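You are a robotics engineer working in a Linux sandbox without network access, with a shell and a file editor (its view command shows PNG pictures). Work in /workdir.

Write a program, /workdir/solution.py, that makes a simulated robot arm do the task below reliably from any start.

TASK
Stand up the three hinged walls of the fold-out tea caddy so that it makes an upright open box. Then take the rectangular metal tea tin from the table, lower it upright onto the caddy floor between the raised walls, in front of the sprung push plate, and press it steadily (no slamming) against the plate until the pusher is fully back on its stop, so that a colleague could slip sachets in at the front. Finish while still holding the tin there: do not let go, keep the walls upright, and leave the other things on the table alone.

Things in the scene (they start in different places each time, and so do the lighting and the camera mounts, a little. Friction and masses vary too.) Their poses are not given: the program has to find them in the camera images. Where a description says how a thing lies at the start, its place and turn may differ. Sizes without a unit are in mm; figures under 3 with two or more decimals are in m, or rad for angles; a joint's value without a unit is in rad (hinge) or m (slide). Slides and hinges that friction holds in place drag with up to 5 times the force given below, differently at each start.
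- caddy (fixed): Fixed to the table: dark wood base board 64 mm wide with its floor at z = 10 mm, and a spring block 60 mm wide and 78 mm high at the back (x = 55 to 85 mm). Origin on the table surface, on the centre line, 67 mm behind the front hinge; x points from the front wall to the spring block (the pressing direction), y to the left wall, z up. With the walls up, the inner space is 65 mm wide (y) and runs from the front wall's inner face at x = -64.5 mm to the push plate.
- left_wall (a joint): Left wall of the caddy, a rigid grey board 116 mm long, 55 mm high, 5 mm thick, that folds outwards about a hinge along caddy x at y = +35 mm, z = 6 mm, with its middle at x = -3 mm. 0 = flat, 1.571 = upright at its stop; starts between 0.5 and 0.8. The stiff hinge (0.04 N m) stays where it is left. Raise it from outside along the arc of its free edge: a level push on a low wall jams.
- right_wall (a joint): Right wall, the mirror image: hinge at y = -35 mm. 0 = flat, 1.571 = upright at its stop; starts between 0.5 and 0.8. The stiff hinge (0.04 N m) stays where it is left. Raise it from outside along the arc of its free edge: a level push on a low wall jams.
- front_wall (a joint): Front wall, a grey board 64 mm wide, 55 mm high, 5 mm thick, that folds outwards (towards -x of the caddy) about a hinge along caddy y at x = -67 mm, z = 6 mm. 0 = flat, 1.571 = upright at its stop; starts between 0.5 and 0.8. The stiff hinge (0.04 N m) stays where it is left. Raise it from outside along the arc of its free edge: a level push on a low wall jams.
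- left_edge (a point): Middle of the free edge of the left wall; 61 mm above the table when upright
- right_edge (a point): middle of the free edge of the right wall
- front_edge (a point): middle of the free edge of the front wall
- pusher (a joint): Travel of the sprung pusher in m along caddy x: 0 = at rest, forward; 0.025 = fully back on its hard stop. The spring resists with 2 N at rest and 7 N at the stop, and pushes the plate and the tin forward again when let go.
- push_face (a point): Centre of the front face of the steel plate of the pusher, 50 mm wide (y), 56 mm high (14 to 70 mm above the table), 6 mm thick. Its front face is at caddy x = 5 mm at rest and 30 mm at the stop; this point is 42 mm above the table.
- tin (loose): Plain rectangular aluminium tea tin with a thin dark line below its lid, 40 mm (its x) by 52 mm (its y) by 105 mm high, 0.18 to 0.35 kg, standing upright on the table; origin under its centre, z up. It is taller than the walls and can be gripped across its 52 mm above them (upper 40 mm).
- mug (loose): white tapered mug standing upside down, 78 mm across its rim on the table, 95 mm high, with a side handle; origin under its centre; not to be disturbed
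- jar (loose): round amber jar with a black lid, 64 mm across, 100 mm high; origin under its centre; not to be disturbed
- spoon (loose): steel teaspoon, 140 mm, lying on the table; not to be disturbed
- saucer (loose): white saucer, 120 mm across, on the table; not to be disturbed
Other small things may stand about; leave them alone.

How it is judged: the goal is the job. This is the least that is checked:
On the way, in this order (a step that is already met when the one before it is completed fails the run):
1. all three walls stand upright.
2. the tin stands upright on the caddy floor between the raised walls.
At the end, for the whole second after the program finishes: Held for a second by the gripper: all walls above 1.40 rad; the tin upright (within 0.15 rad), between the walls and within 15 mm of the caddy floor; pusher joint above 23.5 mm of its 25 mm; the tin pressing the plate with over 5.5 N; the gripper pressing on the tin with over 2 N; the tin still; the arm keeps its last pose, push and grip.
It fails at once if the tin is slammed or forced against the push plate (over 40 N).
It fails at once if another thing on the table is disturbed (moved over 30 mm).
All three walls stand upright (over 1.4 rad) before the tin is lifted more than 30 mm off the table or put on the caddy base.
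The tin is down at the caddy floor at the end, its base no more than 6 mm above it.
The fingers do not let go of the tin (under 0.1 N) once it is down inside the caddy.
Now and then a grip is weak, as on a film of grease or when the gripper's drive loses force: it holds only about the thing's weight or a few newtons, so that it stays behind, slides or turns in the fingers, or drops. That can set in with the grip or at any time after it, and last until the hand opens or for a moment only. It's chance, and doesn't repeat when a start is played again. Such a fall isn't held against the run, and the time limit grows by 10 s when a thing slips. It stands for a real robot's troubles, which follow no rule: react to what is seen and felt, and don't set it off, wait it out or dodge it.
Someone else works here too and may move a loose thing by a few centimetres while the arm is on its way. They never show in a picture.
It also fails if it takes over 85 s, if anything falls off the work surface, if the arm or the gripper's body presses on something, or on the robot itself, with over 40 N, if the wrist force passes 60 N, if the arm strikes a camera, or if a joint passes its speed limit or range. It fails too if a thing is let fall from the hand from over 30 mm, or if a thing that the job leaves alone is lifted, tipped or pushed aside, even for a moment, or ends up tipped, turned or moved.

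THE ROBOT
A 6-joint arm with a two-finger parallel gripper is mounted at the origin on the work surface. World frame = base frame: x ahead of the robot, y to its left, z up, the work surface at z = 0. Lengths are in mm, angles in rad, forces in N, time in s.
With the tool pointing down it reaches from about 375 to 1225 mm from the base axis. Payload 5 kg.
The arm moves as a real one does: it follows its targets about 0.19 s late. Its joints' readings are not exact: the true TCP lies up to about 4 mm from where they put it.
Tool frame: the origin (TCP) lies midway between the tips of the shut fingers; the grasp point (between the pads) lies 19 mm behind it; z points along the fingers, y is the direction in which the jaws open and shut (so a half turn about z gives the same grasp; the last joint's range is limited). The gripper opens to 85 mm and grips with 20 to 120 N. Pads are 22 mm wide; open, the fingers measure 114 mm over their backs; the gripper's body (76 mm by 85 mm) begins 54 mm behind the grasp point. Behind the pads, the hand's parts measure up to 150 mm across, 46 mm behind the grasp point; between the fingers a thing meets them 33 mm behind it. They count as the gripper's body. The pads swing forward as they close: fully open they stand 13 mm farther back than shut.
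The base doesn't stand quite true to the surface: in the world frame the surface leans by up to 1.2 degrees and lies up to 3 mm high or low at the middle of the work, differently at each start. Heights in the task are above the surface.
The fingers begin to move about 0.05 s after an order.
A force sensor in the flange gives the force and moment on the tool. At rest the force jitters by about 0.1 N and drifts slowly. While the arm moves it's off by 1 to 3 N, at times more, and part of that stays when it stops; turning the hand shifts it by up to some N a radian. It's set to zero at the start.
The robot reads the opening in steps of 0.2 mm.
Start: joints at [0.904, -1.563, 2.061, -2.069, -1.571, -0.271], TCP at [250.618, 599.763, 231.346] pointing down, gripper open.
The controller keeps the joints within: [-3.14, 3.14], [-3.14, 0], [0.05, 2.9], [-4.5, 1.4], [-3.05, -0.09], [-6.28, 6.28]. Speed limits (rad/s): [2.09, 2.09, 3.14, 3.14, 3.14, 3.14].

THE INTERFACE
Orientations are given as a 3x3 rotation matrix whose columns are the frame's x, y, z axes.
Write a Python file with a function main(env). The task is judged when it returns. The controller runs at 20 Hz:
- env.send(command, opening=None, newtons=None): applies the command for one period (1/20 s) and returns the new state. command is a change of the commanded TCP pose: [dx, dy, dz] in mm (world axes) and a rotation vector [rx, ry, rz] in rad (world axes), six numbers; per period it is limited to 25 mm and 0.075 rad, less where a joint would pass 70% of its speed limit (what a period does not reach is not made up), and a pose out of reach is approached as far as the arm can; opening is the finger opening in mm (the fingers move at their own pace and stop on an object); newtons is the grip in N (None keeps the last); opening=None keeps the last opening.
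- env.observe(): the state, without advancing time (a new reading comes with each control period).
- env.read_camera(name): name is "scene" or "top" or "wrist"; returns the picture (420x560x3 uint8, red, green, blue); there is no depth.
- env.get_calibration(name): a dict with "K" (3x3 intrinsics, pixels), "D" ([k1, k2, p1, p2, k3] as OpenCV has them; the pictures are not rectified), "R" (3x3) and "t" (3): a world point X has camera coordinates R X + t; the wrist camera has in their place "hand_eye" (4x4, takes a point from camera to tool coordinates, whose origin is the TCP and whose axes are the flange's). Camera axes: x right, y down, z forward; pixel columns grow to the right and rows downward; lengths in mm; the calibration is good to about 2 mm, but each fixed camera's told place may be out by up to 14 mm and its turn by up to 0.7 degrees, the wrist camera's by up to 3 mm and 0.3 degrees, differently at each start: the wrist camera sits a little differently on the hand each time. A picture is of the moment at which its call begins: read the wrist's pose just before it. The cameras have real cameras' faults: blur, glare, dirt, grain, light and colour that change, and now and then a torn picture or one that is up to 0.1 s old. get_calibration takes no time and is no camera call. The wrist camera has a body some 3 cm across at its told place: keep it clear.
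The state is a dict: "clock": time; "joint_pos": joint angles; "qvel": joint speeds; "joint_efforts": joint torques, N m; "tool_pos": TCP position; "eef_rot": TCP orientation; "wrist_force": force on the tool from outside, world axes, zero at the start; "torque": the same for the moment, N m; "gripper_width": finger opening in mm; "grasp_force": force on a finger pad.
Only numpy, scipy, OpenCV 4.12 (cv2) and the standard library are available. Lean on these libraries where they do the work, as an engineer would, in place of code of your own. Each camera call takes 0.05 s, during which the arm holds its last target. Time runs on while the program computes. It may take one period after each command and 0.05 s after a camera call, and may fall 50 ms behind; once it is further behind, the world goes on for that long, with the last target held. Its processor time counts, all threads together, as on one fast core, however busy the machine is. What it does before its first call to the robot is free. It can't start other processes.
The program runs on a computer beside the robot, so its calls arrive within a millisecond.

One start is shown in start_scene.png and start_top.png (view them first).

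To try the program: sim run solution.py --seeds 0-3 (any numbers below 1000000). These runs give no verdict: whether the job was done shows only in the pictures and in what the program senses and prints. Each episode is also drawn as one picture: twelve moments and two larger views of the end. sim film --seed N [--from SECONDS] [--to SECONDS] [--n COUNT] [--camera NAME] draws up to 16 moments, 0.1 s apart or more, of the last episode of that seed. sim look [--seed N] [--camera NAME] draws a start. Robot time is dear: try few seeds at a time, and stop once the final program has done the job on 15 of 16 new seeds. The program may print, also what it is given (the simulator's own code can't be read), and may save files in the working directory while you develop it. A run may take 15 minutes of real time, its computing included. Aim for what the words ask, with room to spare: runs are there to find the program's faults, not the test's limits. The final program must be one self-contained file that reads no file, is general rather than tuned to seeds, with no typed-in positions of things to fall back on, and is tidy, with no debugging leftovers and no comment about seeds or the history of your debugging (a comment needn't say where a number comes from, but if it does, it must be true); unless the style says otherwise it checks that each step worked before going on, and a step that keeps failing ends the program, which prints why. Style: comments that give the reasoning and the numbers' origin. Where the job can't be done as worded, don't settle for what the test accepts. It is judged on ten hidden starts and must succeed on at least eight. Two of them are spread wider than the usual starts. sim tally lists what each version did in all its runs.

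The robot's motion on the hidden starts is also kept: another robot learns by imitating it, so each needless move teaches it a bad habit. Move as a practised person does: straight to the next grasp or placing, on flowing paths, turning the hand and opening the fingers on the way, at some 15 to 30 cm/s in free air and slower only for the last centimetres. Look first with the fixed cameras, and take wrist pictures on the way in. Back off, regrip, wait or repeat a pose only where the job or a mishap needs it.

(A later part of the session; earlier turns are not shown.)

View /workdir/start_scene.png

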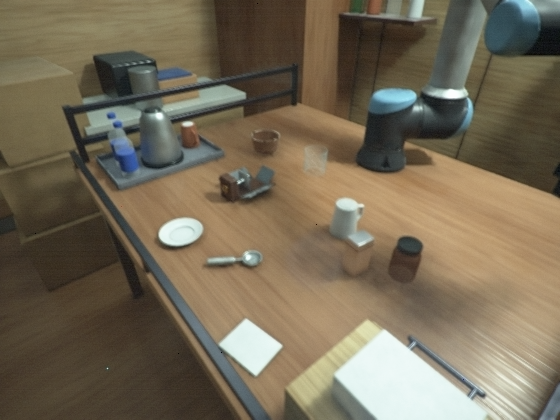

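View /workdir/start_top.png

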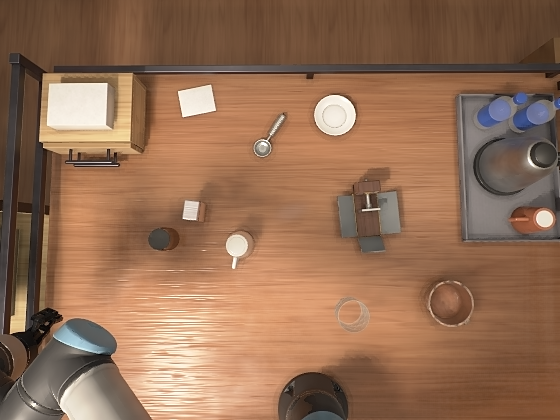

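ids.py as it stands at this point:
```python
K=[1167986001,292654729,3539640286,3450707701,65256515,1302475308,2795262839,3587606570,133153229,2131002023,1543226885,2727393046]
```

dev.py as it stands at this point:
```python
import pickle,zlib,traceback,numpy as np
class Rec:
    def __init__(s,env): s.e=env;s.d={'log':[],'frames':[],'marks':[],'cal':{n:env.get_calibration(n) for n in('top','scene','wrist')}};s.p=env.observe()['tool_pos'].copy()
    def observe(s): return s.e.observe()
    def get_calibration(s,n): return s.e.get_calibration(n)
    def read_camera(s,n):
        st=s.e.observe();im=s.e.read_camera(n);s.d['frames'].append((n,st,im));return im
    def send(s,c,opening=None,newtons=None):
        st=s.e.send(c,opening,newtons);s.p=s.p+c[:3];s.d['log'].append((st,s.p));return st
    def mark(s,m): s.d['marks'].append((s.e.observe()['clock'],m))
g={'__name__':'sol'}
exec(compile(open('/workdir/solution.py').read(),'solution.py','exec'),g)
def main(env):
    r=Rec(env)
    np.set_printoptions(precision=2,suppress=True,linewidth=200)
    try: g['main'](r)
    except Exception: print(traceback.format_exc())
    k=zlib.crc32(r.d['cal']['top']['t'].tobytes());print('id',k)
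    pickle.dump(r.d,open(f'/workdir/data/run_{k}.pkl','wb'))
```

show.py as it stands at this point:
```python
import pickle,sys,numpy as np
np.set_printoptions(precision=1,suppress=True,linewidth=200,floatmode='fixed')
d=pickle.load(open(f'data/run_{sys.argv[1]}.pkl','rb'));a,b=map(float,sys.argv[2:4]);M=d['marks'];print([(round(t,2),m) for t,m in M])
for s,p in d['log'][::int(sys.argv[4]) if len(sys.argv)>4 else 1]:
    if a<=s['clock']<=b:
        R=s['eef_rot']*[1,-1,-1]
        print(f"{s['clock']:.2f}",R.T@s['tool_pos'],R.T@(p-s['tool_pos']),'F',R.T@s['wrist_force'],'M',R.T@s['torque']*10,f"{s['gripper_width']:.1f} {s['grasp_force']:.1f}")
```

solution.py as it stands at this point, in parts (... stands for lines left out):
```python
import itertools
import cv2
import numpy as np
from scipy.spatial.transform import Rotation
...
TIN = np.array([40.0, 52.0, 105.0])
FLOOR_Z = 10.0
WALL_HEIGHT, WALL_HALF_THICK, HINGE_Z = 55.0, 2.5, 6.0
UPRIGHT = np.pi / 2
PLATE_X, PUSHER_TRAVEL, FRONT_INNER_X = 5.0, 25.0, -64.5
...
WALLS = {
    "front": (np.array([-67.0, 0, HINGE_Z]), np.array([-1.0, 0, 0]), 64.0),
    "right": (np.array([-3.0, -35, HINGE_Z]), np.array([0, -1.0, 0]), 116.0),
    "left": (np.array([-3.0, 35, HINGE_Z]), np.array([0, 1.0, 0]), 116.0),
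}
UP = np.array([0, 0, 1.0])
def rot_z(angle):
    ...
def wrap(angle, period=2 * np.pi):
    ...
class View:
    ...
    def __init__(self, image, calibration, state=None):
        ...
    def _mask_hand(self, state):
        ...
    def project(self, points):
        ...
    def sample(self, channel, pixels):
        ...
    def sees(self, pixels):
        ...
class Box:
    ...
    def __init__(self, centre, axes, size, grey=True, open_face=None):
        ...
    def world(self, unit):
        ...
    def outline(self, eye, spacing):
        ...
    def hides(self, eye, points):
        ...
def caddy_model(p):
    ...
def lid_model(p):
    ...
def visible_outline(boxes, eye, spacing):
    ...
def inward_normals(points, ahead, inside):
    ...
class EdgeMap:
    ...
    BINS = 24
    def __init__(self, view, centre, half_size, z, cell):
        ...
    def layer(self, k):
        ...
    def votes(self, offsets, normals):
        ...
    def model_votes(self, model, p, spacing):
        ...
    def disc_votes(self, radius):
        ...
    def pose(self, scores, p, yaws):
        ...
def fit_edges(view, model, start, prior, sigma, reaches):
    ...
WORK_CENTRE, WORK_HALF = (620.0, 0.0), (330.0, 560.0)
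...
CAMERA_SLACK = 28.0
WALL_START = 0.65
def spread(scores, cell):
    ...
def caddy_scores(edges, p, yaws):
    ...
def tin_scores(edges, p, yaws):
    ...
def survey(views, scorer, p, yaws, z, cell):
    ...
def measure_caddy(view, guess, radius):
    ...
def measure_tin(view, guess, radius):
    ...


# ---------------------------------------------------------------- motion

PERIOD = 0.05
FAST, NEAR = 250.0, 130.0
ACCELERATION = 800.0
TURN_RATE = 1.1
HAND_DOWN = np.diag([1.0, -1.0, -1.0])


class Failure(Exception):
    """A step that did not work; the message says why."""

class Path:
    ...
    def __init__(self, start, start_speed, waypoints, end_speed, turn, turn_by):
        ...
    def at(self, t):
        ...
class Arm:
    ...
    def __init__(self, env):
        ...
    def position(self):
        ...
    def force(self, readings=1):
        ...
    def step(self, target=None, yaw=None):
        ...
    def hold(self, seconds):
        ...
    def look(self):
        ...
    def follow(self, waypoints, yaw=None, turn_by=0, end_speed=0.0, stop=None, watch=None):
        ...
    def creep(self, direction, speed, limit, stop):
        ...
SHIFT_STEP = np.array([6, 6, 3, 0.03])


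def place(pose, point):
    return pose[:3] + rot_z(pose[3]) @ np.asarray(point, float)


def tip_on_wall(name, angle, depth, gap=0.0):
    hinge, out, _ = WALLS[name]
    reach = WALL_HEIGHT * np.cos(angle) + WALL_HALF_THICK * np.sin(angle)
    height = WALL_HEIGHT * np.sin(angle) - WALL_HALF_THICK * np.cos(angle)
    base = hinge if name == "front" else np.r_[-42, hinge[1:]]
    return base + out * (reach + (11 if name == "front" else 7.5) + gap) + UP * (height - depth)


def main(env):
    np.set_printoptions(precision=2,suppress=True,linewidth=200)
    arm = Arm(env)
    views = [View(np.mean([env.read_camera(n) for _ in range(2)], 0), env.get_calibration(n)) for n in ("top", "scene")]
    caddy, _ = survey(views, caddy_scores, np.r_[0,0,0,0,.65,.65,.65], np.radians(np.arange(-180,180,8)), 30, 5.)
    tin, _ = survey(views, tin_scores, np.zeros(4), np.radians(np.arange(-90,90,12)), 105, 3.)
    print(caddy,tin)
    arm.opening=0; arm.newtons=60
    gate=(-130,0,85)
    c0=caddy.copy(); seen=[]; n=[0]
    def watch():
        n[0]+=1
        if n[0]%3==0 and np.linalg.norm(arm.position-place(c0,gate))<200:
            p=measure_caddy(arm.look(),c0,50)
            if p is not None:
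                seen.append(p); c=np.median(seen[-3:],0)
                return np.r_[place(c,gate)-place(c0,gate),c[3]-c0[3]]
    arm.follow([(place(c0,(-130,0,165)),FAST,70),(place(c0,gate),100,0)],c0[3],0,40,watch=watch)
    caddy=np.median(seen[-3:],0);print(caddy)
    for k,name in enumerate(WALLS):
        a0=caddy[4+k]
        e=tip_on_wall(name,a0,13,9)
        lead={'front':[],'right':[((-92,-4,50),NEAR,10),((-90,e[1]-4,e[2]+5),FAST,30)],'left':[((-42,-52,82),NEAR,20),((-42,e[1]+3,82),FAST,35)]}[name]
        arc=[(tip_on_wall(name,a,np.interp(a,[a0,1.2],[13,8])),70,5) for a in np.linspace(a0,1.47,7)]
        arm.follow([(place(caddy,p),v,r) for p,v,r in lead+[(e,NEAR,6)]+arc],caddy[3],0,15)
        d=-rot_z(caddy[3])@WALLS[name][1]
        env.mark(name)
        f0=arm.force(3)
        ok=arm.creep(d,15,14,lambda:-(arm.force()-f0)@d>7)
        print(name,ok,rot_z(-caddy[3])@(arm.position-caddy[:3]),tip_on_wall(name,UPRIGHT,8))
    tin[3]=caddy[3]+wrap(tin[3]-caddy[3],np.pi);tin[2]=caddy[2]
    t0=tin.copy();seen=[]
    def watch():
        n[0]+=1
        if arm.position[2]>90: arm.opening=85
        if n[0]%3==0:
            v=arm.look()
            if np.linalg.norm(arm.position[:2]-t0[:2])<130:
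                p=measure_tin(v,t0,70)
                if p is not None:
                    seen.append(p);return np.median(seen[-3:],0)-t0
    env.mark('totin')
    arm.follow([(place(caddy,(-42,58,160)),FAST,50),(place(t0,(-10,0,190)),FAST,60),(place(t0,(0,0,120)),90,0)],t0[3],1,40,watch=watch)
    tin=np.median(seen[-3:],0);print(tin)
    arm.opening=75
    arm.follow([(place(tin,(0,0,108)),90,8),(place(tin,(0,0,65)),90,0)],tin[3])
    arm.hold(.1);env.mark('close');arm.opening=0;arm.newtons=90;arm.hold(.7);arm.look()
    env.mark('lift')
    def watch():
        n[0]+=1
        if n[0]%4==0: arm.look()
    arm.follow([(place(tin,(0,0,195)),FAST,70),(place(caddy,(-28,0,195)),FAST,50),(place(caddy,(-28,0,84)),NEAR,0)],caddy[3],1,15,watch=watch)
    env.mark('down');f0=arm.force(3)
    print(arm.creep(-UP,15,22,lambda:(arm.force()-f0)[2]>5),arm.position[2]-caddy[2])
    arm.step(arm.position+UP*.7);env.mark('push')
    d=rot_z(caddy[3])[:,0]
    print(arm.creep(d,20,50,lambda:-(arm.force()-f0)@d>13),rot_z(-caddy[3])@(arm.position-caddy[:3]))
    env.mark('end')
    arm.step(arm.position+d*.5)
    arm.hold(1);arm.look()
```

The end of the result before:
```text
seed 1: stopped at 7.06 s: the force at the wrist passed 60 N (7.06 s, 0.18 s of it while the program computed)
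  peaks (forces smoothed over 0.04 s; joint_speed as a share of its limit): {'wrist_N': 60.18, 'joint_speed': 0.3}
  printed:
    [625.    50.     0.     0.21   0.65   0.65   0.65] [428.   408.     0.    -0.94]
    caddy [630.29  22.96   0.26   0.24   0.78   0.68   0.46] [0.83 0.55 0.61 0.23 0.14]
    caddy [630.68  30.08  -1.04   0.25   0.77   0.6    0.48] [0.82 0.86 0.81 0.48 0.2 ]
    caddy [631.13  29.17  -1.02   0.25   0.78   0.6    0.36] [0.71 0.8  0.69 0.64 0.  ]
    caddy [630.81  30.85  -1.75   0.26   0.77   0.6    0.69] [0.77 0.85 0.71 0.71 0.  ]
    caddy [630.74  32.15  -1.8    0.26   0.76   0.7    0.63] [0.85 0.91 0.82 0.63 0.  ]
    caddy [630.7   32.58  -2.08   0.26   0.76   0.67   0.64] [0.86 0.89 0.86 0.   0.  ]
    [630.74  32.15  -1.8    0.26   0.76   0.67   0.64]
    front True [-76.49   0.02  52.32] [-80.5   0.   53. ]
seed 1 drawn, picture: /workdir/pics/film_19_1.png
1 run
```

```bash
cd /workdir; ls data | grep run; sim film --seed 1 --from 5.0 --to 7.06 --n 12 --camera wrist
```

```text
picture: /workdir/pics/part_0_1.png
```

View /workdir/pics/part_0_1.png

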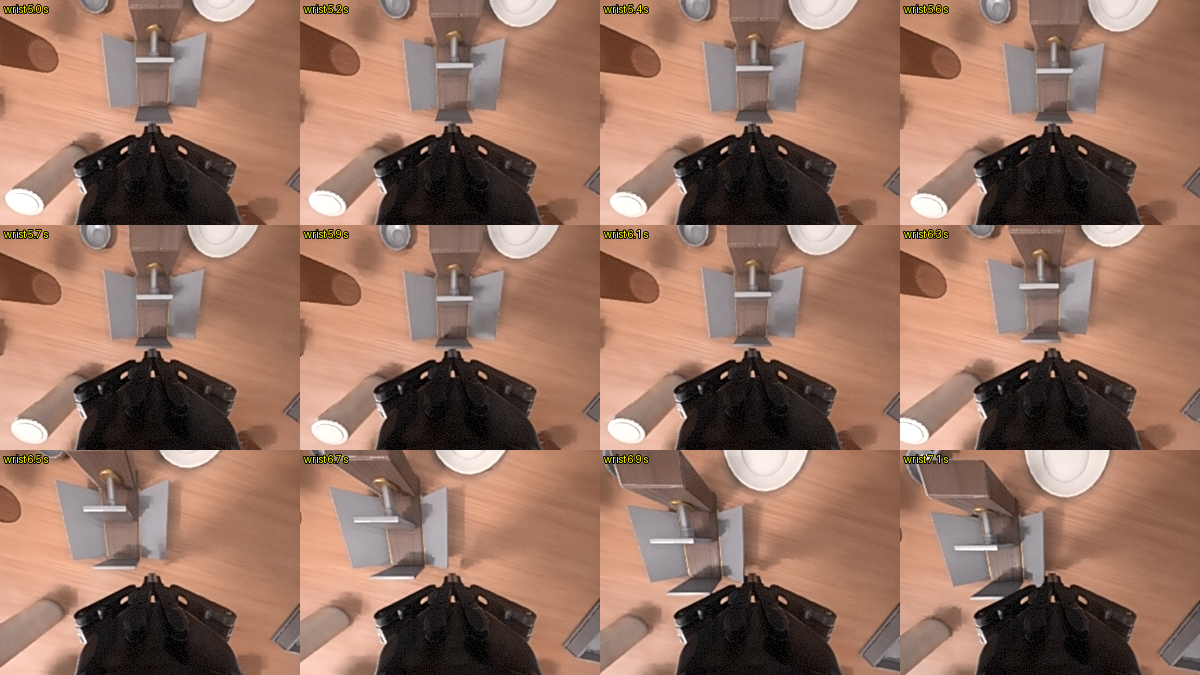

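```bash
cd /workdir; cat > dev.py <<'E'
import pickle,zlib,traceback,numpy as np
class Rec:
    def __init__(s,env):
        s.e=env;cal={n:env.get_calibration(n) for n in('top','scene','wrist')};s.p=env.observe()['tool_pos'].copy()
        k=zlib.crc32(cal['top']['t'].tobytes());print('id',k);s.f=open(f'/workdir/data/run_{k}.pkl','wb');s.w('cal',cal)
    def w(s,k,v): pickle.dump((k,v),s.f);s.f.flush()
    def observe(s): return s.e.observe()
    def get_calibration(s,n): return s.e.get_calibration(n)
    def read_camera(s,n):
        st=s.e.observe();im=s.e.read_camera(n);s.w('frames',(n,st,im));return im
    def send(s,c,opening=None,newtons=None):
        st=s.e.send(c,opening,newtons);s.p=s.p+c[:3];s.w('log',(st,s.p));return st
    def mark(s,m): s.w('marks',(s.e.observe()['clock'],m))
g={'__name__':'sol'}
exec(compile(open('/workdir/solution.py').read(),'solution.py','exec'),g)
def main(env):
    r=Rec(env)
    np.set_printoptions(precision=2,suppress=True,linewidth=200)
    try: g['main'](r)
    except Exception: print(traceback.format_exc())
E
cat > ld.py <<'E'
import pickle
from ids import K
def load(k):
    k=int(k);k=K[k] if k<12 else k
    f=open(f'data/run_{k}.pkl','rb');d={'log':[],'frames':[],'marks':[]}
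    try:
        while 1:
            a,v=pickle.load(f)
            if a=='cal': d[a]=v
            else: d[a].append(v)
    except Exception: return d
E
sed -i "s/^d=pickle.load(open(f'data\/run_{sys.argv\[1\]}.pkl','rb'));/from ld import load\nd=load(sys.argv[1]);/" show.py
sim run dev.py --seeds 1 | tail -4; python3 show.py 1 4.4 7.2
```

```text
    [630.77  32.1   -2.23   0.26   0.76   0.67   0.61]
    front True [-76.5    0.03  52.32] [-80.5   0.   53. ]
seed 1 drawn, picture: /workdir/pics/film_20_1.png
1 run
[(4.97, 'front')]
4.42 [ 494.1 -131.9   31.7] [ 9.1 -0.1  2.1] F [-5.4  0.2 -0.7] M [ 0.2  0.5 -0.1] 0.0 0.0
4.47 [ 496.6 -131.9   31.4] [ 8.9 -0.0  4.9] F [-5.4  0.5 -0.9] M [ 0.0  0.3 -0.3] 0.0 0.0
4.52 [ 499.0 -132.0   32.1] [ 9.0 -0.0  6.7] F [-4.8  0.4 -0.5] M [-0.1  0.4 -0.2] 0.0 0.0
4.57 [ 501.5 -132.0   33.6] [ 9.1 -0.0  7.5] F [-9.0  0.6 -0.3] M [-0.3 12.7 -0.1] 0.0 2.2
4.62 [ 503.6 -132.0   35.6] [ 9.7 -0.0  8.0] F [-16.1  -0.0   6.6] M [-1.4 29.4 -0.2] -0.0 5.3
4.67 [ 505.9 -131.9   37.8] [10.2 -0.1  8.0] F [-17.7   0.3   9.1] M [-0.5 34.7 -0.1] -0.0 6.3
4.72 [ 508.6 -132.0   39.9] [10.6 -0.0  7.5] F [-16.8   1.1   9.9] M [ 1.0 32.1  0.1] -0.0 5.8
4.77 [ 511.4 -132.1   41.9] [11.1  0.0  6.6] F [-14.4   1.5   9.0] M [ 1.8 25.6  0.1] -0.0 4.7
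4.82 [ 514.3 -132.1   43.7] [11.5  0.0  5.7] F [-12.0   1.6   6.5] M [ 2.1 19.7 -0.0] -0.0 3.6
4.87 [ 517.4 -132.1   45.3] [11.8  0.0  4.7] F [-10.7   1.2   5.7] M [ 2.3 16.2 -0.1] -0.0 2.9
4.92 [ 520.6 -132.1   46.7] [10.6  0.0  3.6] F [-10.8   1.6   4.3] M [ 2.5 14.0  0.0] -0.0 2.5
4.97 [ 523.7 -132.1   47.9] [7.9 0.0 2.5] F [-9.7  0.6  4.0] M [ 3.1 11.8 -0.1] -0.0 2.2
5.02 [ 526.3 -132.1   48.7] [6.0 0.0 1.6] F [-8.5  1.5  4.0] M [ 3.5  9.6 -0.0] -0.0 1.8
5.07 [ 528.3 -132.1   49.3] [4.8 0.0 1.0] F [-8.6  1.6  2.5] M [2.9 8.9 0.2] -0.0 1.6
5.12 [ 529.8 -132.1   49.7] [ 4.0 -0.0  0.6] F [-7.9  1.7  2.9] M [ 2.2  8.4 -0.1] -0.0 1.6
5.17 [ 531.0 -132.1   49.9] [3.6 0.0 0.4] F [-8.2  2.0  3.6] M [2.2 8.6 0.1] -0.0 1.6
5.22 [ 532.1 -132.1   50.1] [ 3.2 -0.0  0.2] F [-7.8  2.0  3.2] M [ 2.0  8.4 -0.1] -0.0 1.5
5.27 [ 533.0 -132.1   50.2] [ 3.1 -0.0  0.1] F [-7.9  1.9  2.7] M [ 1.0  8.2 -0.0] -0.0 1.5
5.32 [ 533.9 -132.1   50.2] [ 3.0 -0.0  0.1] F [-8.1  1.5  3.5] M [0.8 8.1 0.1] -0.0 1.4
5.37 [ 534.7 -132.1   50.3] [2.9 0.0 0.0] F [-8.1  1.2  3.2] M [ 0.6  7.9 -0.0] -0.0 1.4
5.42 [ 535.5 -132.1   50.3] [ 2.9 -0.0  0.0] F [-7.9  0.8  2.8] M [0.7 7.8 0.0] -0.0 1.4
5.47 [ 536.3 -132.1   50.3] [2.8 0.0 0.0] F [-8.3  0.9  3.1] M [ 0.4  7.7 -0.2] -0.0 1.4
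5.52 [ 537.0 -132.1   50.3] [ 2.8 -0.0  0.0] F [-8.0  0.7  3.2] M [ 0.4  7.7 -0.0] -0.0 1.3
5.57 [ 537.7 -132.1   50.3] [2.8 0.0 0.0] F [-7.3  1.0  3.1] M [0.5 7.4 0.0] -0.0 1.3
5.62 [ 538.5 -132.1   50.3] [ 2.8 -0.0  0.0] F [-8.5  1.2  2.6] M [ 0.3  7.5 -0.2] -0.0 1.3
5.67 [ 539.3 -132.1   50.3] [ 2.8  0.0 -0.0] F [-8.6  0.8  2.6] M [ 0.5  7.4 -0.1] -0.0 1.3
5.72 [ 540.0 -132.1   50.3] [2.8 0.0 0.0] F [-8.7  1.0  2.4] M [ 0.5  7.9 -0.2] -0.0 1.4
5.77 [ 540.7 -132.1   50.4] [2.9 0.0 0.0] F [-14.4   1.0   6.4] M [ 0.6 24.2 -0.1] -0.0 4.4
5.82 [ 541.1 -132.0   50.7] [ 3.2 -0.0  0.2] F [-24.3   0.8  15.9] M [ 1.2 51.4 -0.0] -0.0 9.5
5.87 [ 541.4 -132.0   51.0] [ 1.1 -0.4 -0.0] F [-33.1   1.0  24.2] M [ 1.8 76.7 -0.0] 0.0 14.2
5.92 [ 541.5 -132.0   51.2] [-2.6 -1.1 -0.4] F [-38.0   2.3  29.7] M [ 4.8 88.8  0.2] 0.0 16.6
5.97 [ 541.3 -132.2   51.0] [-7.9 -2.2 -1.2] F [-30.1   5.2  26.0] M [11.8 65.9  0.4] -0.0 12.5
6.02 [ 540.2 -132.6   50.3] [-11.7  -4.9  -2.1] F [-4.5  1.8 -0.4] M [ 0.9 -0.8 -0.1] -0.0 0.0
6.07 [ 538.0 -133.6   49.4] [-11.8  -8.9  -2.9] F [-3.6  0.8  0.9] M [ 0.7 -0.5 -0.1] 0.0 0.0
6.12 [ 534.8 -135.5   48.7] [ -8.9 -13.8  -3.7] F [-4.7  2.0 -0.0] M [ 0.9  0.5 -0.1] 0.0 0.0
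6.17 [ 531.9 -138.5   47.8] [ -5.8 -19.4  -4.6] F [-5.4  1.4  0.3] M [ 1.2  0.8 -0.1] 0.0 0.0
6.22 [ 529.7 -142.9   46.8] [ -3.4 -25.7  -5.6] F [-5.3  3.0  1.2] M [ 1.3  1.1 -0.1] 0.0 0.0
6.27 [ 528.3 -148.8   45.4] [ -1.8 -31.9  -6.7] F [-5.7  2.6  0.7] M [ 1.5  0.8 -0.2] 0.0 0.0
6.32 [ 527.6 -156.4   43.8] [ -0.9 -36.5  -7.6] F [-5.6  2.6 -0.3] M [ 1.3  0.7 -0.0] 0.0 0.0
6.37 [ 527.3 -165.6   41.9] [ -0.3 -38.7  -8.0] F [-5.3  1.9 -1.0] M [ 0.9  0.7 -0.1] 0.0 0.0
6.42 [ 527.3 -175.9   39.7] [  1.1 -37.8  -8.0] F [-4.6  2.0  0.6] M [0.3 0.7 0.0] 0.0 0.0
6.47 [ 527.6 -186.3   37.6] [  4.4 -34.9  -7.8] F [-5.0  0.5 -0.9] M [-0.4  0.7 -0.0] 0.0 0.0
6.52 [ 528.4 -196.3   35.5] [  9.1 -29.9  -7.3] F [-5.8  0.1  0.2] M [-0.8  1.2 -0.1] 0.0 0.0
6.57 [ 530.2 -205.3   33.4] [ 14.8 -23.8  -6.8] F [-5.8  1.0 -0.1] M [-1.2  1.5  0.0] 0.0 0.0
6.62 [ 533.3 -212.8   31.5] [ 20.0 -16.9  -6.0] F [-6.0  0.6 -0.5] M [-1.3  1.4  0.0] 0.0 0.0
6.67 [ 537.9 -218.7   29.8] [ 22.1 -10.5  -5.0] F [-6.6 -0.3  0.9] M [-1.5  1.2 -0.1] 0.0 0.0
6.72 [ 543.6 -222.8   28.3] [22.8 -5.9 -4.2] F [-6.7 -1.2  0.2] M [-1.3  0.8 -0.0] 0.0 0.0
6.77 [ 549.7 -225.4   27.0] [22.3 -2.5 -3.5] F [-5.5 -0.4  0.5] M [-1.1  0.4 -0.2] 0.0 0.0
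6.82 [ 555.8 -226.8   26.1] [19.3  1.4 -2.7] F [-22.0   0.0   1.1] M [-2.8 49.8  2.5] -0.0 9.3
6.87 [ 561.5 -227.3   25.3] [14.2  6.0 -1.8] F [-8.2 -3.9  2.2] M [-13.2  12.4   0.6] -0.0 2.5
6.92 [ 566.3 -226.9   24.6] [9.4 8.7 0.2] F [-19.5 -13.3   7.5] M [-39.1  40.1   2.0] -0.0 8.1
6.97 [ 569.5 -225.9   24.6] [ 6.3 10.1  3.0] F [-35.8 -29.5  19.6] M [-82.4  87.1   4.1] -0.0 17.4
7.02 [ 571.5 -224.5   25.4] [ 4.4 11.0  5.1] F [-49.1 -42.8  28.6] M [-115.5  124.3    5.8] -0.0 24.9
```

```bash
cd /workdir; python3 - <<'E'
s=open('mot.py').read()
a=s.index('def tip_on_wall'); b=s.index("    tin[3]=caddy[3]+wrap")
s=s[:a]+'''PAD_HALF=11.
def edge_at(angle):
    return np.array([WALL_HEIGHT * np.cos(angle) + WALL_HALF_THICK * np.sin(angle),
                     WALL_HEIGHT * np.sin(angle) - WALL_HALF_THICK * np.cos(angle)])

def wall_stroke(name, angle, lead=3.5):
    hinge, out, _ = WALLS[name]
    start = edge_at(angle)[0] + 5.0
    arc = [edge_at(a) - (lead, 8.0) for a in np.arange(0.5, 1.45, 0.1)]
    arc = [q for q in arc if q[0] < start - 2 and q[0] > WALL_HALF_THICK + 6]
    slope = 1 / np.tan(max(0.5, np.arcsin((arc[0][1] + 10) / WALL_HEIGHT) - 0.1))
    arc.insert(0, (start, max(arc[0][1] - slope * (start - arc[0][0]), 9 - HINGE_Z)))
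    arc.append((WALL_HALF_THICK + 4.5, WALL_HEIGHT - 8))
    return [hinge + out * (reach + PAD_HALF) + UP * height for reach, height in arc]


def main(env):
    np.set_printoptions(precision=2,suppress=True,linewidth=200)
    arm = Arm(env)
    views = [View(np.mean([env.read_camera(n) for _ in range(2)], 0), env.get_calibration(n)) for n in ("top", "scene")]
    caddy, _ = survey(views, caddy_scores, np.r_[0,0,0,0,.65,.65,.65], np.radians(np.arange(-180,180,8)), 30, 5.)
    tin, _ = survey(views, tin_scores, np.zeros(4), np.radians(np.arange(-90,90,12)), 105, 3.)
    print(caddy,tin)
    arm.opening=0; arm.newtons=60
    gate=(-3,-100,78)
    c0=caddy.copy(); seen=[]; n=[0]
    def watch():
        n[0]+=1
        if n[0]%3==0 and np.linalg.norm(arm.position-place(c0,gate))<130:
            p=measure_caddy(arm.look(),c0,50)
            if p is not None:
                seen.append(p); c=np.median(seen[-3:],0)
                return np.r_[place(c,gate)-place(c0,gate),c[3]-c0[3]]
    arm.follow([(place(c0,(-3,-100,175)),FAST,60),(place(c0,gate),100,0)],c0[3]+UPRIGHT,0,60,watch=watch)
    caddy=np.median(seen[-3:],0);print(caddy)
    for name in ('right','left','front'):
        a0=np.clip(caddy[4+list(WALLS).index(name)]-.05,.5,.8)
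        st=wall_stroke(name,a0)
        d=-rot_z(caddy[3])@WALLS[name][1]
        e=place(caddy,st[0]);top=np.r_[e[:2],caddy[2]+80]
        lead=[] if name=='right' else [(np.r_[arm.target[:2]-dold[:2]*10,top[2]],NEAR,20),(top,FAST,25)]
        arm.follow(lead+[(e,NEAR,0)],caddy[3]+(0 if name=='front' else UPRIGHT),len(lead)-1 if lead else 0)
        env.mark(name)
        arm.follow([(place(caddy,p),60 if k<3 else 90,3) for k,p in enumerate(st[1:])],end_speed=9)
        env.mark('creep')
        ok=arm.creep(d,9,12,lambda:-(arm.force()-np.mean(arm.forces[-6:-2],0))@d>3.5)
        print(name,ok,rot_z(-caddy[3])@(arm.position-caddy[:3]))
        arm.step(arm.position-d*2);arm.speed=0
        dold=d
'''+s[b:]
s=s.replace("(place(caddy,(-42,58,160)),FAST,50)","(place(caddy,(-90,0,160)),FAST,50)").replace("TURN_RATE = 1.1","TURN_RATE = 1.4")
s=s.replace("(place(caddy,(-28,0,84)),NEAR,0)],caddy[3],1,15","(place(caddy,(-28,0,82)),NEAR,0)],caddy[3],1,9").replace("arm.creep(-UP,15,22,lambda:(arm.force()-f0)[2]>5)","arm.creep(-UP,9,22,lambda:(arm.force()-f0)[2]>3.5)").replace("arm.creep(d,20,50","arm.creep(d,12,50")
open('mot.py','w').write(s)
E
cat vis.py mot.py > solution.py; sim run dev.py --seeds 1;  python3 show.py 1 4.4 40 2
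```

```text
seed 1: stopped at 21.67 s: the force at the wrist passed 60 N (21.67 s, 0.23 s of it while the program computed)
  peaks (forces smoothed over 0.04 s; joint_speed as a share of its limit): {'wrist_N': 69.54, 'joint_speed': 0.43}
  printed:
    id 292654729
    [625.    50.     0.     0.21   0.65   0.65   0.65] [428.   408.     0.    -0.94]
    caddy [632.12  24.39  -1.97   0.25   0.77   0.73   0.51] [0.78 0.76 0.77 0.34 0.3 ]
    caddy [635.98  19.3   -8.95   0.27   0.72   0.68   0.63] [0.84 0.91 0.84 0.31 0.43]
    caddy [632.53  25.77  -6.44   0.26   0.66   0.68   0.66] [0.8  0.84 0.79 0.4  0.37]
    caddy [632.1   27.2   -5.5    0.26   0.67   0.68   0.62] [0.86 0.87 0.4  0.35 0.63]
    [632.53  25.77  -6.44   0.26   0.67   0.68   0.63]
    right True [ -2.92 -43.62  53.11]
    left True [-3.21 52.7  52.53]
    front True [-76.99   0.01  52.93]
    tin [395.74 324.69  -6.16  -0.08] [0.32] 0.22123265
    tin [432.7  395.22  -6.46   0.6 ] [0.47] 0.30675346
    tin [440.5  395.88  -7.55  -0.96] [0.61] 0.5325174
    tin [438.59 397.58 -10.06  -0.97] [0.79] 0.5468576
    tin [439.43 395.11  -7.97  -0.95] [0.5] 0.39288193
    [439.43 395.88  -7.97  -0.96]
seed 1 drawn, picture: /workdir/pics/film_21_1.png
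1 run
[(4.97, 'right'), (5.92, 'creep'), (8.78, 'left'), (9.78, 'creep'), (12.03, 'front'), (12.97, 'creep'), (14.12, 'totin'), (17.88, 'close'), (18.62, 'lift')]
4.47 [-241.2 -614.6   75.2] [  1.2  -0.0 -20.0] F [ 2.3 -2.9  0.7] M [ 0.0 -0.0 -0.3] 0.0 0.0
4.58 [-241.1 -614.6   64.2] [  1.7   0.1 -22.0] F [ 2.5 -4.3  1.5] M [-0.1 -0.1 -0.4] 0.0 0.0
4.67 [-240.4 -614.5   52.2] [  1.9   0.1 -22.9] F [ 2.1 -3.3  0.2] M [-0.1 -0.3 -0.5] 0.0 0.0
4.78 [-239.4 -614.6   39.6] [  1.9   0.2 -23.2] F [ 2.7 -3.4  1.2] M [-0.1 -0.2 -0.4] 0.0 0.0
4.88 [-238.4 -614.5   26.9] [  1.6   0.1 -19.0] F [ 2.5 -3.7  0.8] M [-0.3 -0.3 -0.4] 0.0 0.0
4.97 [-237.5 -614.4   16.5] [ 0.8 -0.0 -9.7] F [ 2.2 -2.9 -0.0] M [-0.1 -0.2 -0.5] 0.0 0.0
5.08 [-236.8 -614.3   10.8] [ 1.9 -0.2 -0.6] F [ 3.0 -2.9 -0.4] M [-0.1 -0.3 -0.3] 0.0 0.0
5.17 [-235.7 -614.3    9.9] [ 3.7 -0.2  5.6] F [ 2.8 -3.2  0.4] M [-0.2  0.0 -0.4] 0.0 0.0
5.28 [-233.8 -614.4   12.4] [ 4.7 -0.1  8.1] F [ 2.5 -3.8 -0.3] M [-0.0  0.1 -0.4] 0.0 0.0
5.38 [-231.2 -614.4   16.6] [ 5.6 -0.0  8.7] F [ 2.4 -2.9 -0.8] M [ 0.1 -0.1 -0.3] 0.0 0.0
5.47 [-228.2 -614.5   21.3] [7.2 0.0 9.3] F [ 2.3 -2.9 -0.5] M [-0.0  0.1 -0.2] 0.0 0.0
5.58 [-224.3 -614.5   26.4] [10.3  0.1  9.9] F [-0.3 -3.7 -0.0] M [-0.4  7.0 -0.4] 0.0 1.2
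5.67 [-219.1 -614.7   31.7] [12.8  0.2  8.9] F [-1.5 -2.6  2.4] M [ 2.3 11.9 -0.4] -0.0 2.2
5.78 [-212.5 -614.9   36.7] [14.6  0.4  7.1] F [-1.7 -2.0  3.8] M [ 3.1 11.7 -0.1] -0.0 2.1
5.88 [-204.9 -614.9   40.9] [12.0  0.4  5.0] F [ 0.3 -3.3  2.1] M [-1.3  6.3 -0.4] -0.0 1.2
5.97 [-198.3 -614.8   44.0] [6.1 0.3 2.1] F [ 2.2 -2.4 -0.4] M [-2.4  1.8 -0.2] 0.0 0.5
6.08 [-194.7 -614.6   45.6] [3.3 0.1 0.8] F [ 1.4 -3.9  0.0] M [-1.3  2.0 -0.7] 0.0 0.4
6.17 [-192.8 -614.6   46.1] [2.3 0.1 0.2] F [ 1.9 -3.2 -0.7] M [-1.8  2.1 -0.5] 0.0 0.4
6.28 [-191.4 -614.5   46.4] [1.9 0.1 0.0] F [ 1.9 -3.2 -0.0] M [-1.8  2.1 -0.4] 0.0 0.4
6.38 [-190.5 -614.6   46.5] [ 1.8  0.1 -0.1] F [ 2.0 -2.4  0.6] M [-0.6  2.6 -0.1] 0.0 0.5
6.47 [-189.5 -614.6   46.5] [ 1.8  0.1 -0.1] F [ 1.6 -3.4  0.6] M [-0.4  2.7 -0.3] 0.0 0.5
6.58 [-188.6 -614.6   46.5] [ 1.8  0.1 -0.1] F [ 2.0 -3.2  0.9] M [-0.3  2.6 -0.5] 0.0 0.5
6.67 [-187.7 -614.6   46.5] [ 1.8  0.1 -0.1] F [ 1.5 -3.4  0.9] M [-0.4  2.5 -0.5] 0.0 0.5
6.78 [-186.8 -614.6   46.5] [ 1.8  0.1 -0.1] F [ 1.6 -3.3  1.0] M [-0.2  2.5 -0.5] 0.0 0.5
6.88 [-185.9 -614.6   46.5] [ 1.7  0.1 -0.1] F [ 2.0 -3.7  0.9] M [-0.2  2.2 -0.3] 0.0 0.5
6.97 [-185.0 -614.6   46.5] [ 1.8  0.1 -0.1] F [ 1.9 -3.6  1.1] M [-0.1  2.2 -0.5] 0.0 0.4
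7.08 [-184.1 -614.5   46.5] [ 1.7  0.1 -0.1] F [ 1.3 -3.7  1.2] M [-0.2  2.3 -0.7] 0.0 0.4
7.17 [-183.2 -614.6   46.5] [ 1.9  0.1 -0.1] F [-4.1 -3.2 -1.4] M [ 0.4 18.2 -0.4] 0.0 3.2
7.28 [-183.2 -614.6   46.5] [-2.3 -0.0  1.1] F [-5.1 -3.6 -3.4] M [-1.3 20.1 -0.5] 0.0 3.6
7.38 [-184.2 -614.4   47.4] [-4.1 -0.1  7.8] F [ 2.4 -2.9 -0.1] M [-0.1 -0.3 -0.3] 0.0 0.0
7.47 [-186.3 -614.3   51.6] [-3.1 -0.2 15.8] F [ 3.0 -2.8 -0.5] M [-0.1  0.0 -0.3] 0.0 0.0
7.58 [-187.8 -614.5   59.5] [ 7.3 -0.0 13.9] F [ 2.0 -2.8 -0.1] M [-0.0  0.9 -0.2] 0.0 0.0
7.67 [-184.4 -614.8   66.8] [18.6  0.3  6.5] F [ 0.6 -3.4  0.3] M [-0.3  1.2 -0.4] 0.0 0.0
7.78 [-174.6 -614.9   70.9] [30.9  0.3  2.4] F [ 1.0 -3.2  1.2] M [-0.1  1.4 -0.5] 0.0 0.0
7.88 [-158.3 -615.0   72.5] [39.5  0.4  0.8] F [ 1.9 -3.5 -0.2] M [-0.2  1.0 -0.5] 0.0 0.0
7.97 [-136.9 -615.0   73.2] [43.1  0.5  0.2] F [ 2.4 -4.0  0.9] M [ 0.1  0.5 -0.4] 0.0 0.0
8.07 [-113.2 -615.0   73.5] [44.0  0.5  0.1] F [ 4.0 -2.5  0.7] M [-0.1 -0.1 -0.5] 0.0 0.0
8.18 [ -89.2 -615.1   73.4] [38.0  0.6 -3.4] F [ 2.5 -3.2  0.7] M [-0.0 -0.8 -0.4] 0.0 0.0
8.28 [ -68.2 -615.1   71.5] [ 25.7   0.6 -13.8] F [ 3.2 -2.3  1.3] M [-0.1 -1.4 -0.3] 0.0 0.0
8.38 [ -53.7 -615.0   64.4] [ 12.2   0.6 -21.3] F [ 3.6 -3.1  2.6] M [-0.1 -1.8 -0.4] 0.0 0.0
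8.47 [ -46.2 -614.8   53.2] [  4.7   0.3 -22.9] F [ 3.5 -3.6  0.1] M [ 0.0 -1.3 -0.4] 0.0 0.0
8.57 [ -43.1 -614.7   40.7] [  1.7   0.3 -23.3] F [ 2.8 -3.6 -0.3] M [ 0.0 -0.4 -0.5] 0.0 0.0
8.68 [ -42.0 -614.7   27.9] [  0.6   0.2 -21.1] F [ 2.9 -2.8  0.1] M [-0.2 -1.5 -0.3] 0.0 0.2
8.78 [ -41.5 -614.5   16.5] [  0.2   0.0 -12.4] F [ 3.0 -3.5 -0.5] M [-0.2 -0.3 -0.4] 0.0 0.0
8.88 [ -41.4 -614.3    9.4] [-1.6 -0.1 -1.9] F [ 2.8 -2.8  0.0] M [-0.2 -0.5 -0.3] 0.0 0.0
8.97 [ -42.1 -614.2    7.7] [-3.8 -0.2  5.1] F [ 6.2 -2.7 -0.9] M [-0.2 -8.6 -0.1] 0.0 1.6
9.07 [ -43.9 -614.2   10.0] [-5.0 -0.2  8.1] F [ 8.0 -3.6 -1.2] M [ -1.6 -14.7  -0.5] 0.0 2.7
9.18 [ -46.5 -614.2   14.1] [-5.5 -0.2  9.0] F [ 5.3 -3.8 -2.6] M [-0.8 -7.2 -0.5] 0.0 1.3
9.28 [ -49.4 -614.2   18.9] [-6.3 -0.2  9.0] F [ 6.5 -3.0 -3.3] M [-0.4 -7.2 -0.4] 0.0 1.3
9.38 [ -52.8 -614.2   23.8] [-9.0 -0.2 10.1] F [ 4.9 -2.5 -3.0] M [-0.6 -7.3 -0.4] 0.0 1.3
9.47 [ -57.5 -614.2   29.2] [-11.6  -0.2  10.0] F [ 5.6 -3.3 -3.0] M [-0.4 -7.5 -0.3] 0.0 1.3
9.57 [ -63.7 -614.3   34.5] [-13.5  -0.2   8.6] F [ 7.0 -3.8 -1.7] M [-0.1 -7.9 -0.4] 0.0 1.3
9.68 [ -70.9 -614.3   39.1] [-14.0  -0.1   6.9] F [ 6.0 -4.1 -3.2] M [-0.4 -8.1 -0.5] 0.0 1.4
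9.78 [ -78.2 -614.3   42.9] [-8.6 -0.2  4.0] F [ 5.7 -2.0 -2.0] M [-0.3 -8.0 -0.3] 0.0 1.5
9.88 [ -83.1 -614.3   45.1] [-4.5 -0.1  1.7] F [ 5.9 -2.9 -2.9] M [-0.5 -7.9 -0.3] 0.0 1.5
9.97 [ -85.6 -614.3   46.0] [-2.9 -0.2  0.8] F [ 6.1 -3.0 -3.8] M [-1.0 -8.8 -0.4] 0.0 1.5
10.07 [ -87.0 -614.2   46.4] [-2.4 -0.2  0.5] F [13.5 -5.4 -3.1] M [ -5.9 -30.5  -0.3] 0.0 5.3
10.18 [ -87.1 -614.1   46.4] [ 2.3 -0.1  1.2] F [13.1 -6.0 -2.0] M [ -7.5 -29.3  -0.3] 0.0 5.1
10.28 [ -85.8 -614.2   47.1] [ 4.1 -0.1  7.7] F [ 1.9 -3.3 -0.7] M [-0.2  0.3 -0.3] 0.0 0.0
10.38 [ -79.1 -614.6   51.1] [ 4.9  2.6 15.8] F [ 2.2 -3.8 -0.9] M [-0.5  0.2 -0.4] 0.0 0.0
10.47 [ -58.0 -615.3   59.0] [-0.6 10.8 14.2] F [ 2.9 -4.6 -0.5] M [-0.9 -0.7 -0.4] 0.0 0.0
10.57 [ -20.6 -612.5   66.6] [-7.8 16.8  6.8] F [ 3.2 -3.7 -0.6] M [-0.7 -0.8 -0.4] 0.0 0.0
10.68 [  33.4 -603.2   70.9] [-12.3  17.4   2.5] F [ 2.0 -1.8  0.2] M [-0.2 -0.6 -0.3] 0.0 0.0
10.78 [  98.4 -586.2   72.6] [-14.5  15.2   0.8] F [ 3.3 -0.6  0.7] M [ 0.1 -0.3  0.0] 0.0 0.0
10.88 [ 166.0 -560.8   73.3] [-15.8  12.4   0.2] F [ 1.6 -0.9  0.2] M [-0.1  0.0 -0.2] 0.0 0.0
10.97 [ 231.6 -527.2   73.5] [-16.9   9.7   0.0] F [ 1.4 -1.3  1.4] M [-0.1  0.1 -0.1] 0.0 0.0
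11.07 [ 292.3 -486.0   73.6] [-17.9   7.2  -0.1] F [0.1 1.3 1.7] M [0.0 0.0 0.1] 0.0 0.0
11.18 [ 346.7 -438.1   73.6] [-19.2   4.7  -0.1] F [-0.6  0.9  0.8] M [0.1 0.1 0.1] 0.0 0.0
11.28 [ 393.5 -384.5   73.6] [-20.8   2.1  -0.1] F [-0.3  1.1  0.2] M [-0.1 -0.0 -0.0] 0.0 0.0
11.38 [ 431.7 -326.5   73.6] [-23.6  -1.0  -0.3] F [-0.7  1.1  0.6] M [ 0.1 -0.2  0.1] 0.0 0.0
11.47 [ 460.2 -265.8   73.3] [-24.8  -4.4  -6.1] F [-2.2 -0.1 -0.9] M [ 0.0 -0.2 -0.0] 0.0 0.0
11.57 [ 477.1 -210.2   70.0] [-16.9  -5.1 -17.5] F [-4.5  0.8  0.7] M [-0.2  1.2 -0.1] 0.0 0.0
11.68 [ 484.6 -171.4   61.0] [ -7.5  -2.7 -22.0] F [-5.7 -0.1 -0.3] M [-0.3  1.4  0.1] 0.0 0.0
11.78 [ 487.1 -152.1   49.1] [ -2.9  -1.0 -23.0] F [-5.3  0.6  0.1] M [-0.4  1.0 -0.2] 0.0 0.0
11.88 [ 488.0 -144.4   36.5] [ -1.2  -0.3 -23.0] F [-5.4  0.8  0.8] M [-0.2  0.5  0.0] 0.0 0.0
11.97 [ 488.3 -141.5   24.0] [ -0.5  -0.0 -17.0] F [-4.9 -0.8  0.6] M [-0.1  0.2 -0.0] 0.0 0.0
12.07 [ 488.2 -140.3   14.5] [ 0.5 -0.0 -7.1] F [-4.1  0.7 -0.9] M [-0.0  0.4 -0.2] 0.0 0.0
12.18 [ 488.4 -139.7   10.1] [ 3.0 -0.2  2.2] F [-5.1  0.8 -0.8] M [ 0.0  0.5 -0.2] 0.0 0.0
12.28 [ 489.8 -139.6   10.7] [ 4.5 -0.1  6.9] F [-5.1  0.9 -0.3] M [-0.1  0.4 -0.2] 0.0 0.0
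12.38 [ 492.2 -139.6   14.1] [ 5.2 -0.1  8.5] F [-5.6  0.3 -0.7] M [-0.0  0.4 -0.1] 0.0 0.0
12.47 [ 495.1 -139.7   18.5] [6.0 0.0 8.7] F [-5.3  1.0  0.1] M [ 0.1  0.5 -0.1] 0.0 0.0
12.57 [ 498.4 -139.7   23.3] [8.6 0.0 9.9] F [-5.2  1.3  0.4] M [ 0.0  0.6 -0.1] 0.0 0.0
12.68 [ 502.8 -139.6   28.8] [11.4 -0.0 10.0] F [-7.3  0.7 -0.9] M [-1.8  6.6 -0.1] 0.0 1.0
12.78 [ 508.8 -139.6   34.2] [13.5 -0.1  8.7] F [-8.0  0.3 -1.8] M [-0.8  6.5 -0.1] 0.0 1.0
12.88 [ 516.0 -139.6   38.9] [14.2 -0.1  7.1] F [-7.0  0.6 -2.3] M [-0.1  6.6 -0.2] 0.0 1.0
12.97 [ 523.5 -139.6   42.7] [ 9.0 -0.1  4.2] F [-6.4  0.5 -1.3] M [ 0.4  5.9 -0.2] 0.0 1.1
13.07 [ 528.6 -139.7   45.0] [ 4.7 -0.0  1.8] F [-7.0  1.4 -1.8] M [-0.0  5.8 -0.2] 0.0 1.1
13.18 [ 531.3 -139.6   46.1] [ 2.9 -0.1  0.8] F [-7.6  0.6 -1.9] M [-0.7  6.3 -0.2] 0.0 1.1
13.28 [ 532.8 -139.6   46.5] [ 2.3 -0.1  0.4] F [-7.1  0.6 -2.0] M [-1.2  6.3 -0.1] 0.0 1.1
13.38 [ 534.0 -139.6   46.6] [ 2.1 -0.1  0.3] F [-7.1  0.4 -1.1] M [-1.6  6.6 -0.1] 0.0 1.1
13.47 [ 535.0 -139.6   46.7] [ 2.0 -0.1  0.2] F [-7.6  0.5  0.2] M [-0.9  6.9 -0.0] 0.0 1.2
13.57 [ 536.0 -139.6   46.7] [ 1.9 -0.0  0.1] F [-7.7  0.7  1.0] M [-0.1  7.3 -0.1] 0.0 1.3
13.68 [ 536.9 -139.6   46.7] [ 1.8 -0.0  0.1] F [-7.6  0.9  1.9] M [ 0.8  7.4 -0.1] 0.0 1.3
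13.78 [ 537.9 -139.6   46.7] [ 1.8 -0.0  0.0] F [-7.2  1.4  1.9] M [1.4 7.4 0.1] -0.0 1.3
13.88 [ 538.8 -139.7   46.7] [ 1.8 -0.0  0.0] F [-7.3  1.4  2.0] M [ 1.2  7.2 -0.0] -0.0 1.3
13.97 [ 539.7 -139.6   46.7] [ 1.8 -0.0  0.0] F [-7.8  1.4  2.4] M [ 1.2  8.4 -0.1] -0.0 1.5
14.07 [ 540.4 -139.6   46.8] [ 1.9 -0.0  0.1] F [-14.9   1.6   8.2] M [ 0.9 27.5 -0.1] -0.0 5.0
14.18 [ 540.5 -139.7   47.1] [-2.2  0.1  1.3] F [-15.4   2.0  11.1] M [ 2.7 29.5  0.1] -0.0 5.5
14.32 [ 539.0 -139.5   48.3] [-2.1 -0.1 14.4] F [-5.2  1.1 -1.2] M [-0.1  0.4 -0.1] 0.0 0.0
14.47 [ 537.7 -137.7   60.6] [-3.7  0.0 34.2] F [-4.8  1.7 -1.0] M [-0.0 -0.2 -0.2] 0.0 0.0
14.57 [ 537.3 -131.6   77.0] [-4.2  0.9 40.0] F [-5.1  2.0 -1.4] M [ 0.1  0.4 -0.2] 0.0 0.0
14.72 [ 538.7 -114.2  106.2] [-4.7 10.0 34.2] F [-5.4 -0.4 -1.0] M [-1.2  0.4 -0.4] 0.0 0.0
14.88 [539.8 -81.7 132.2] [-5.5 23.7 21.7] F [-5.1 -0.5  1.5] M [-0.6  0.6 -0.1] 20.8 0.0
14.97 [539.4 -51.1 144.0] [-7.0 34.1 13.2] F [-5.0 -1.4  0.5] M [-1.4  0.4 -0.3] 35.8 0.0
15.12 [535.1  12.0 154.1] [-11.0  44.5   5.6] F [-5.9 -2.2  0.5] M [-2.5 -0.2 -0.3] 58.1 0.0
15.28 [519.8  98.3 158.7] [-15.7  44.9   3.8] F [-7.5  1.0 -0.6] M [ 0.8  0.8 -0.4] 78.9 0.0
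15.38 [503.0 155.4 160.8] [-19.5  45.4   3.6] F [-4.9 -2.5 -1.0] M [-0.5  0.2 -0.6] 85.0 0.0
15.53 [465.6 241.1 163.3] [-25.4  44.9   3.6] F [-7.6 -1.1  0.3] M [-1.4 -0.3 -0.4] 85.0 0.0
15.68 [411.8 325.4 165.9] [-31.1  42.1   3.6] F [-9.0 -0.9 -0.4] M [ 0.4  0.9 -0.5] 85.0 0.0
15.78 [371.0 373.5 167.5] [-35.6  41.0   3.7] F [-7.4 -2.2 -2.5] M [-0.4  0.2 -0.8] 85.0 0.0
15.93 [300.7 437.4 170.0] [-41.7  38.4   3.9] F [-7.2 -2.8  0.5] M [-1.3 -0.5 -0.7] 85.0 0.0
16.07 [221.9 489.8 172.5] [-46.4  34.0   3.9] F [-8.3 -4.7 -1.1] M [ 0.0  0.7 -1.1] 85.0 0.0
16.18 [169.4 516.4 174.2] [-49.5  31.5   4.0] F [-10.4  -3.6   0.5] M [-0.4  0.1 -0.8] 85.0 0.0
16.32 [ 92.6 546.4 176.7] [-52.0  27.3   2.5] F [-7.8 -3.7 -0.0] M [-1.1 -0.9 -0.9] 85.0 0.0
16.48 [ 22.4 567.0 177.6] [-40.7  18.3  -6.9] F [-10.5  -4.9  -1.0] M [ 0.1  1.9 -1.2] 85.0 0.0
16.57 [ -4.5 574.8 174.1] [-26.8  12.1 -15.5] F [-10.2  -3.6   0.8] M [ 0.5  1.9 -1.1] 85.0 0.0
16.73 [ -7.7 581.4 161.8] [ -9.7   6.7 -23.3] F [-10.6  -3.6   1.7] M [ 0.3  1.7 -1.2] 85.0 0.0
16.88 [ 21.7 583.0 143.9] [ -4.7   5.5 -18.5] F [-9.2 -4.1 -1.0] M [-0.3  0.7 -1.0] 85.0 0.0
16.98 [ 36.8 583.1 133.7] [ -4.1   5.7 -17.7] F [-9.1 -4.7  1.0] M [-0.3  0.5 -1.2] 85.0 0.0
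17.12 [ 32.6 584.3 120.5] [ -6.7   5.7 -10.8] F [-9.8 -3.7  0.4] M [-0.2  0.1 -1.0] 85.0 0.0
17.23 [ 20.5 585.6 113.8] [ -8.0   5.5 -13.1] F [-9.5 -3.5 -0.5] M [-0.2  0.3 -0.9] 75.2 0.0
17.32 [ -1.2 586.6 106.2] [ -8.9   4.7 -14.6] F [-8.7 -4.4 -1.0] M [-0.0  0.3 -1.0] 75.0 0.0
17.43 [-24.5 586.6  97.9] [ -9.4   3.9 -15.2] F [-9.0 -5.0 -0.1] M [-0.1  0.3 -1.3] 75.0 0.0
17.52 [-36.8 586.2  89.1] [ -9.6   3.4 -15.4] F [-8.9 -4.5  0.6] M [-0.2  0.4 -1.2] 75.0 0.0
17.62 [-41.8 585.9  80.2] [ -9.7   3.3 -15.5] F [-9.8 -4.9  0.5] M [-0.3  0.3 -1.0] 75.0 0.0
17.73 [-43.7 585.8  71.3] [ -9.7   3.3 -13.2] F [-10.1  -3.0   0.5] M [-0.5  0.6 -0.9] 75.0 0.0
17.82 [-44.4 585.6  63.6] [-9.7  3.3 -6.5] F [-9.4 -3.9  0.0] M [-0.4  0.3 -1.1] 75.0 0.0
17.93 [-44.7 585.5  59.3] [-9.7  3.4 -2.0] F [-9.1 -4.6  0.1] M [-0.3  0.3 -1.2] 75.0 0.0
18.02 [-44.8 585.5  57.4] [-9.7  3.4 -0.2] F [-9.4 -4.9  0.1] M [-0.3  0.5 -1.3] 62.2 0.0
18.12 [-44.6 586.4  56.5] [-9.9  2.7 -0.3] F [-8.1 -6.0 15.3] M [-8.1  0.6 -1.1] 51.4 91.9
18.23 [-44.6 586.5  56.3] [-9.9  2.6 -0.2] F [-8.3 -9.4 20.1] M [-19.8   0.0  -1.1] 51.4 92.5
18.32 [-44.6 586.5  56.1] [-9.9  2.6 -0.1] F [-7.7 -4.0  9.7] M [ 1.4 -1.1 -1.0] 51.0 108.1
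18.43 [-44.6 586.5  56.1] [-9.9  2.5  0.0] F [-7.9 -4.2 10.0] M [ 0.8 -0.8 -0.9] 51.0 108.1
18.52 [-44.6 586.5  56.0] [-9.9  2.5  0.0] F [-7.9 -4.4 10.7] M [-0.4 -0.7 -1.0] 51.0 108.1
18.68 [-44.6 586.5  56.1] [-9.9  2.5  1.2] F [-7.8 -4.5 10.2] M [-0.3 -0.6 -0.9] 51.0 108.1
18.82 [-44.8 585.4  58.2] [-9.7  3.5 15.1] F [-8.4 -4.6 -2.8] M [-0.1  0.4 -1.0] 51.0 107.3
18.93 [-43.9 585.1  65.1] [-9.7  3.8 28.8] F [-9.0 -4.8 -3.8] M [-0.4  0.3 -1.3] 51.0 107.3
19.07 [-36.2 586.2  87.7] [-9.1  3.2 42.2] F [-8.6 -4.9 -2.9] M [ 0.8  0.5 -1.1] 51.0 107.3
19.18 [-23.4 586.6 107.9] [-5.4  2.5 41.7] F [-9.1 -6.0 -3.2] M [-0.3  0.9 -1.0] 51.0 107.3
19.32 [  7.3 586.7 138.8] [ 3.5 -0.7 31.2] F [-8.4 -4.5 -1.5] M [ 0.5  1.2 -1.1] 51.0 107.3
19.43 [ 32.7 583.5 154.9] [10.8 -3.0 25.2] F [-9.3 -3.4 -2.1] M [ 0.1  1.7 -1.2] 51.0 107.3
19.57 [ 83.6 573.8 173.5] [20.8 -8.1 13.3] F [-9.3 -2.9 -2.2] M [ 0.2  0.8 -1.0] 51.0 107.2
19.68 [125.2 562.1 180.4] [ 27.7 -12.5   6.9] F [-10.6  -5.2  -1.0] M [ 0.1  1.8 -1.1] 51.0 107.2
19.82 [205.4 531.2 185.2] [ 30.6 -17.7   2.3] F [-6.9 -2.8 -2.1] M [-0.5 -0.3 -0.9] 51.0 107.2
19.93 [259.1 503.2 186.2] [ 31.6 -21.3   1.5] F [-9.2 -2.8 -3.7] M [ 0.0  1.1 -1.0] 51.0 107.2
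20.07 [344.5 444.5 186.7] [ 29.2 -25.4   1.2] F [-9.0 -2.6 -2.1] M [-0.7 -0.9 -0.6] 51.0 107.1
20.18 [393.2 400.5 186.9] [ 28.6 -28.8   1.1] F [-8.9 -0.6 -1.1] M [ 0.1  0.6 -0.8] 51.0 107.0
20.32 [462.4 318.6 187.1] [ 24.7 -32.3   1.0] F [-6.6 -1.2 -2.7] M [-1.0 -0.6 -0.5] 51.0 107.0
20.43 [497.8 262.8 187.2] [ 23.2 -35.5   1.1] F [-6.0  1.6 -4.6] M [ 0.4  0.8 -0.2] 51.0 107.0
20.57 [541.3 169.7 187.3] [ 18.8 -37.8   1.1] F [-6.8 -1.6 -2.8] M [-1.2 -0.3 -0.4] 51.0 106.9
20.68 [560.4 110.0 187.4] [ 16.6 -40.1   1.1] F [-7.3  0.6 -2.0] M [ 0.3  0.5 -0.1] 51.0 106.9
20.82 [579.3  19.9 187.6] [ 11.8 -38.6   0.6] F [-6.1 -0.5 -2.0] M [-1.5 -0.3 -0.2] 51.0 106.9
20.93 [584.9 -30.2 187.3] [  8.9 -34.4  -3.7] F [-5.6 -0.2 -2.1] M [-0.3  0.1  0.0] 51.0 106.9
21.07 [588.3 -92.0 182.9] [  4.6 -21.4 -16.2] F [-6.0 -1.1 -1.8] M [-2.0  0.1 -0.0] 51.0 106.9
21.18 [ 588.7 -118.9  174.7] [  2.5 -12.2 -25.6] F [-4.4 -0.1 -2.5] M [-1.4  0.1 -0.3] 51.0 106.9
21.32 [ 587.6 -143.5  154.2] [  0.8   0.0 -25.9] F [-5.2 -0.2 -3.4] M [-1.0  0.6 -0.1] 51.0 106.9
21.43 [ 587.3 -149.8  140.2] [  0.4   3.2 -25.1] F [-4.8  0.2 -2.1] M [-0.6  0.1 -0.1] 51.0 106.9
21.57 [ 587.0 -152.8  119.7] [  0.4   4.7 -23.8] F [-5.8  0.4 -2.7] M [-0.1  0.6 -0.1] 51.0 106.9
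```

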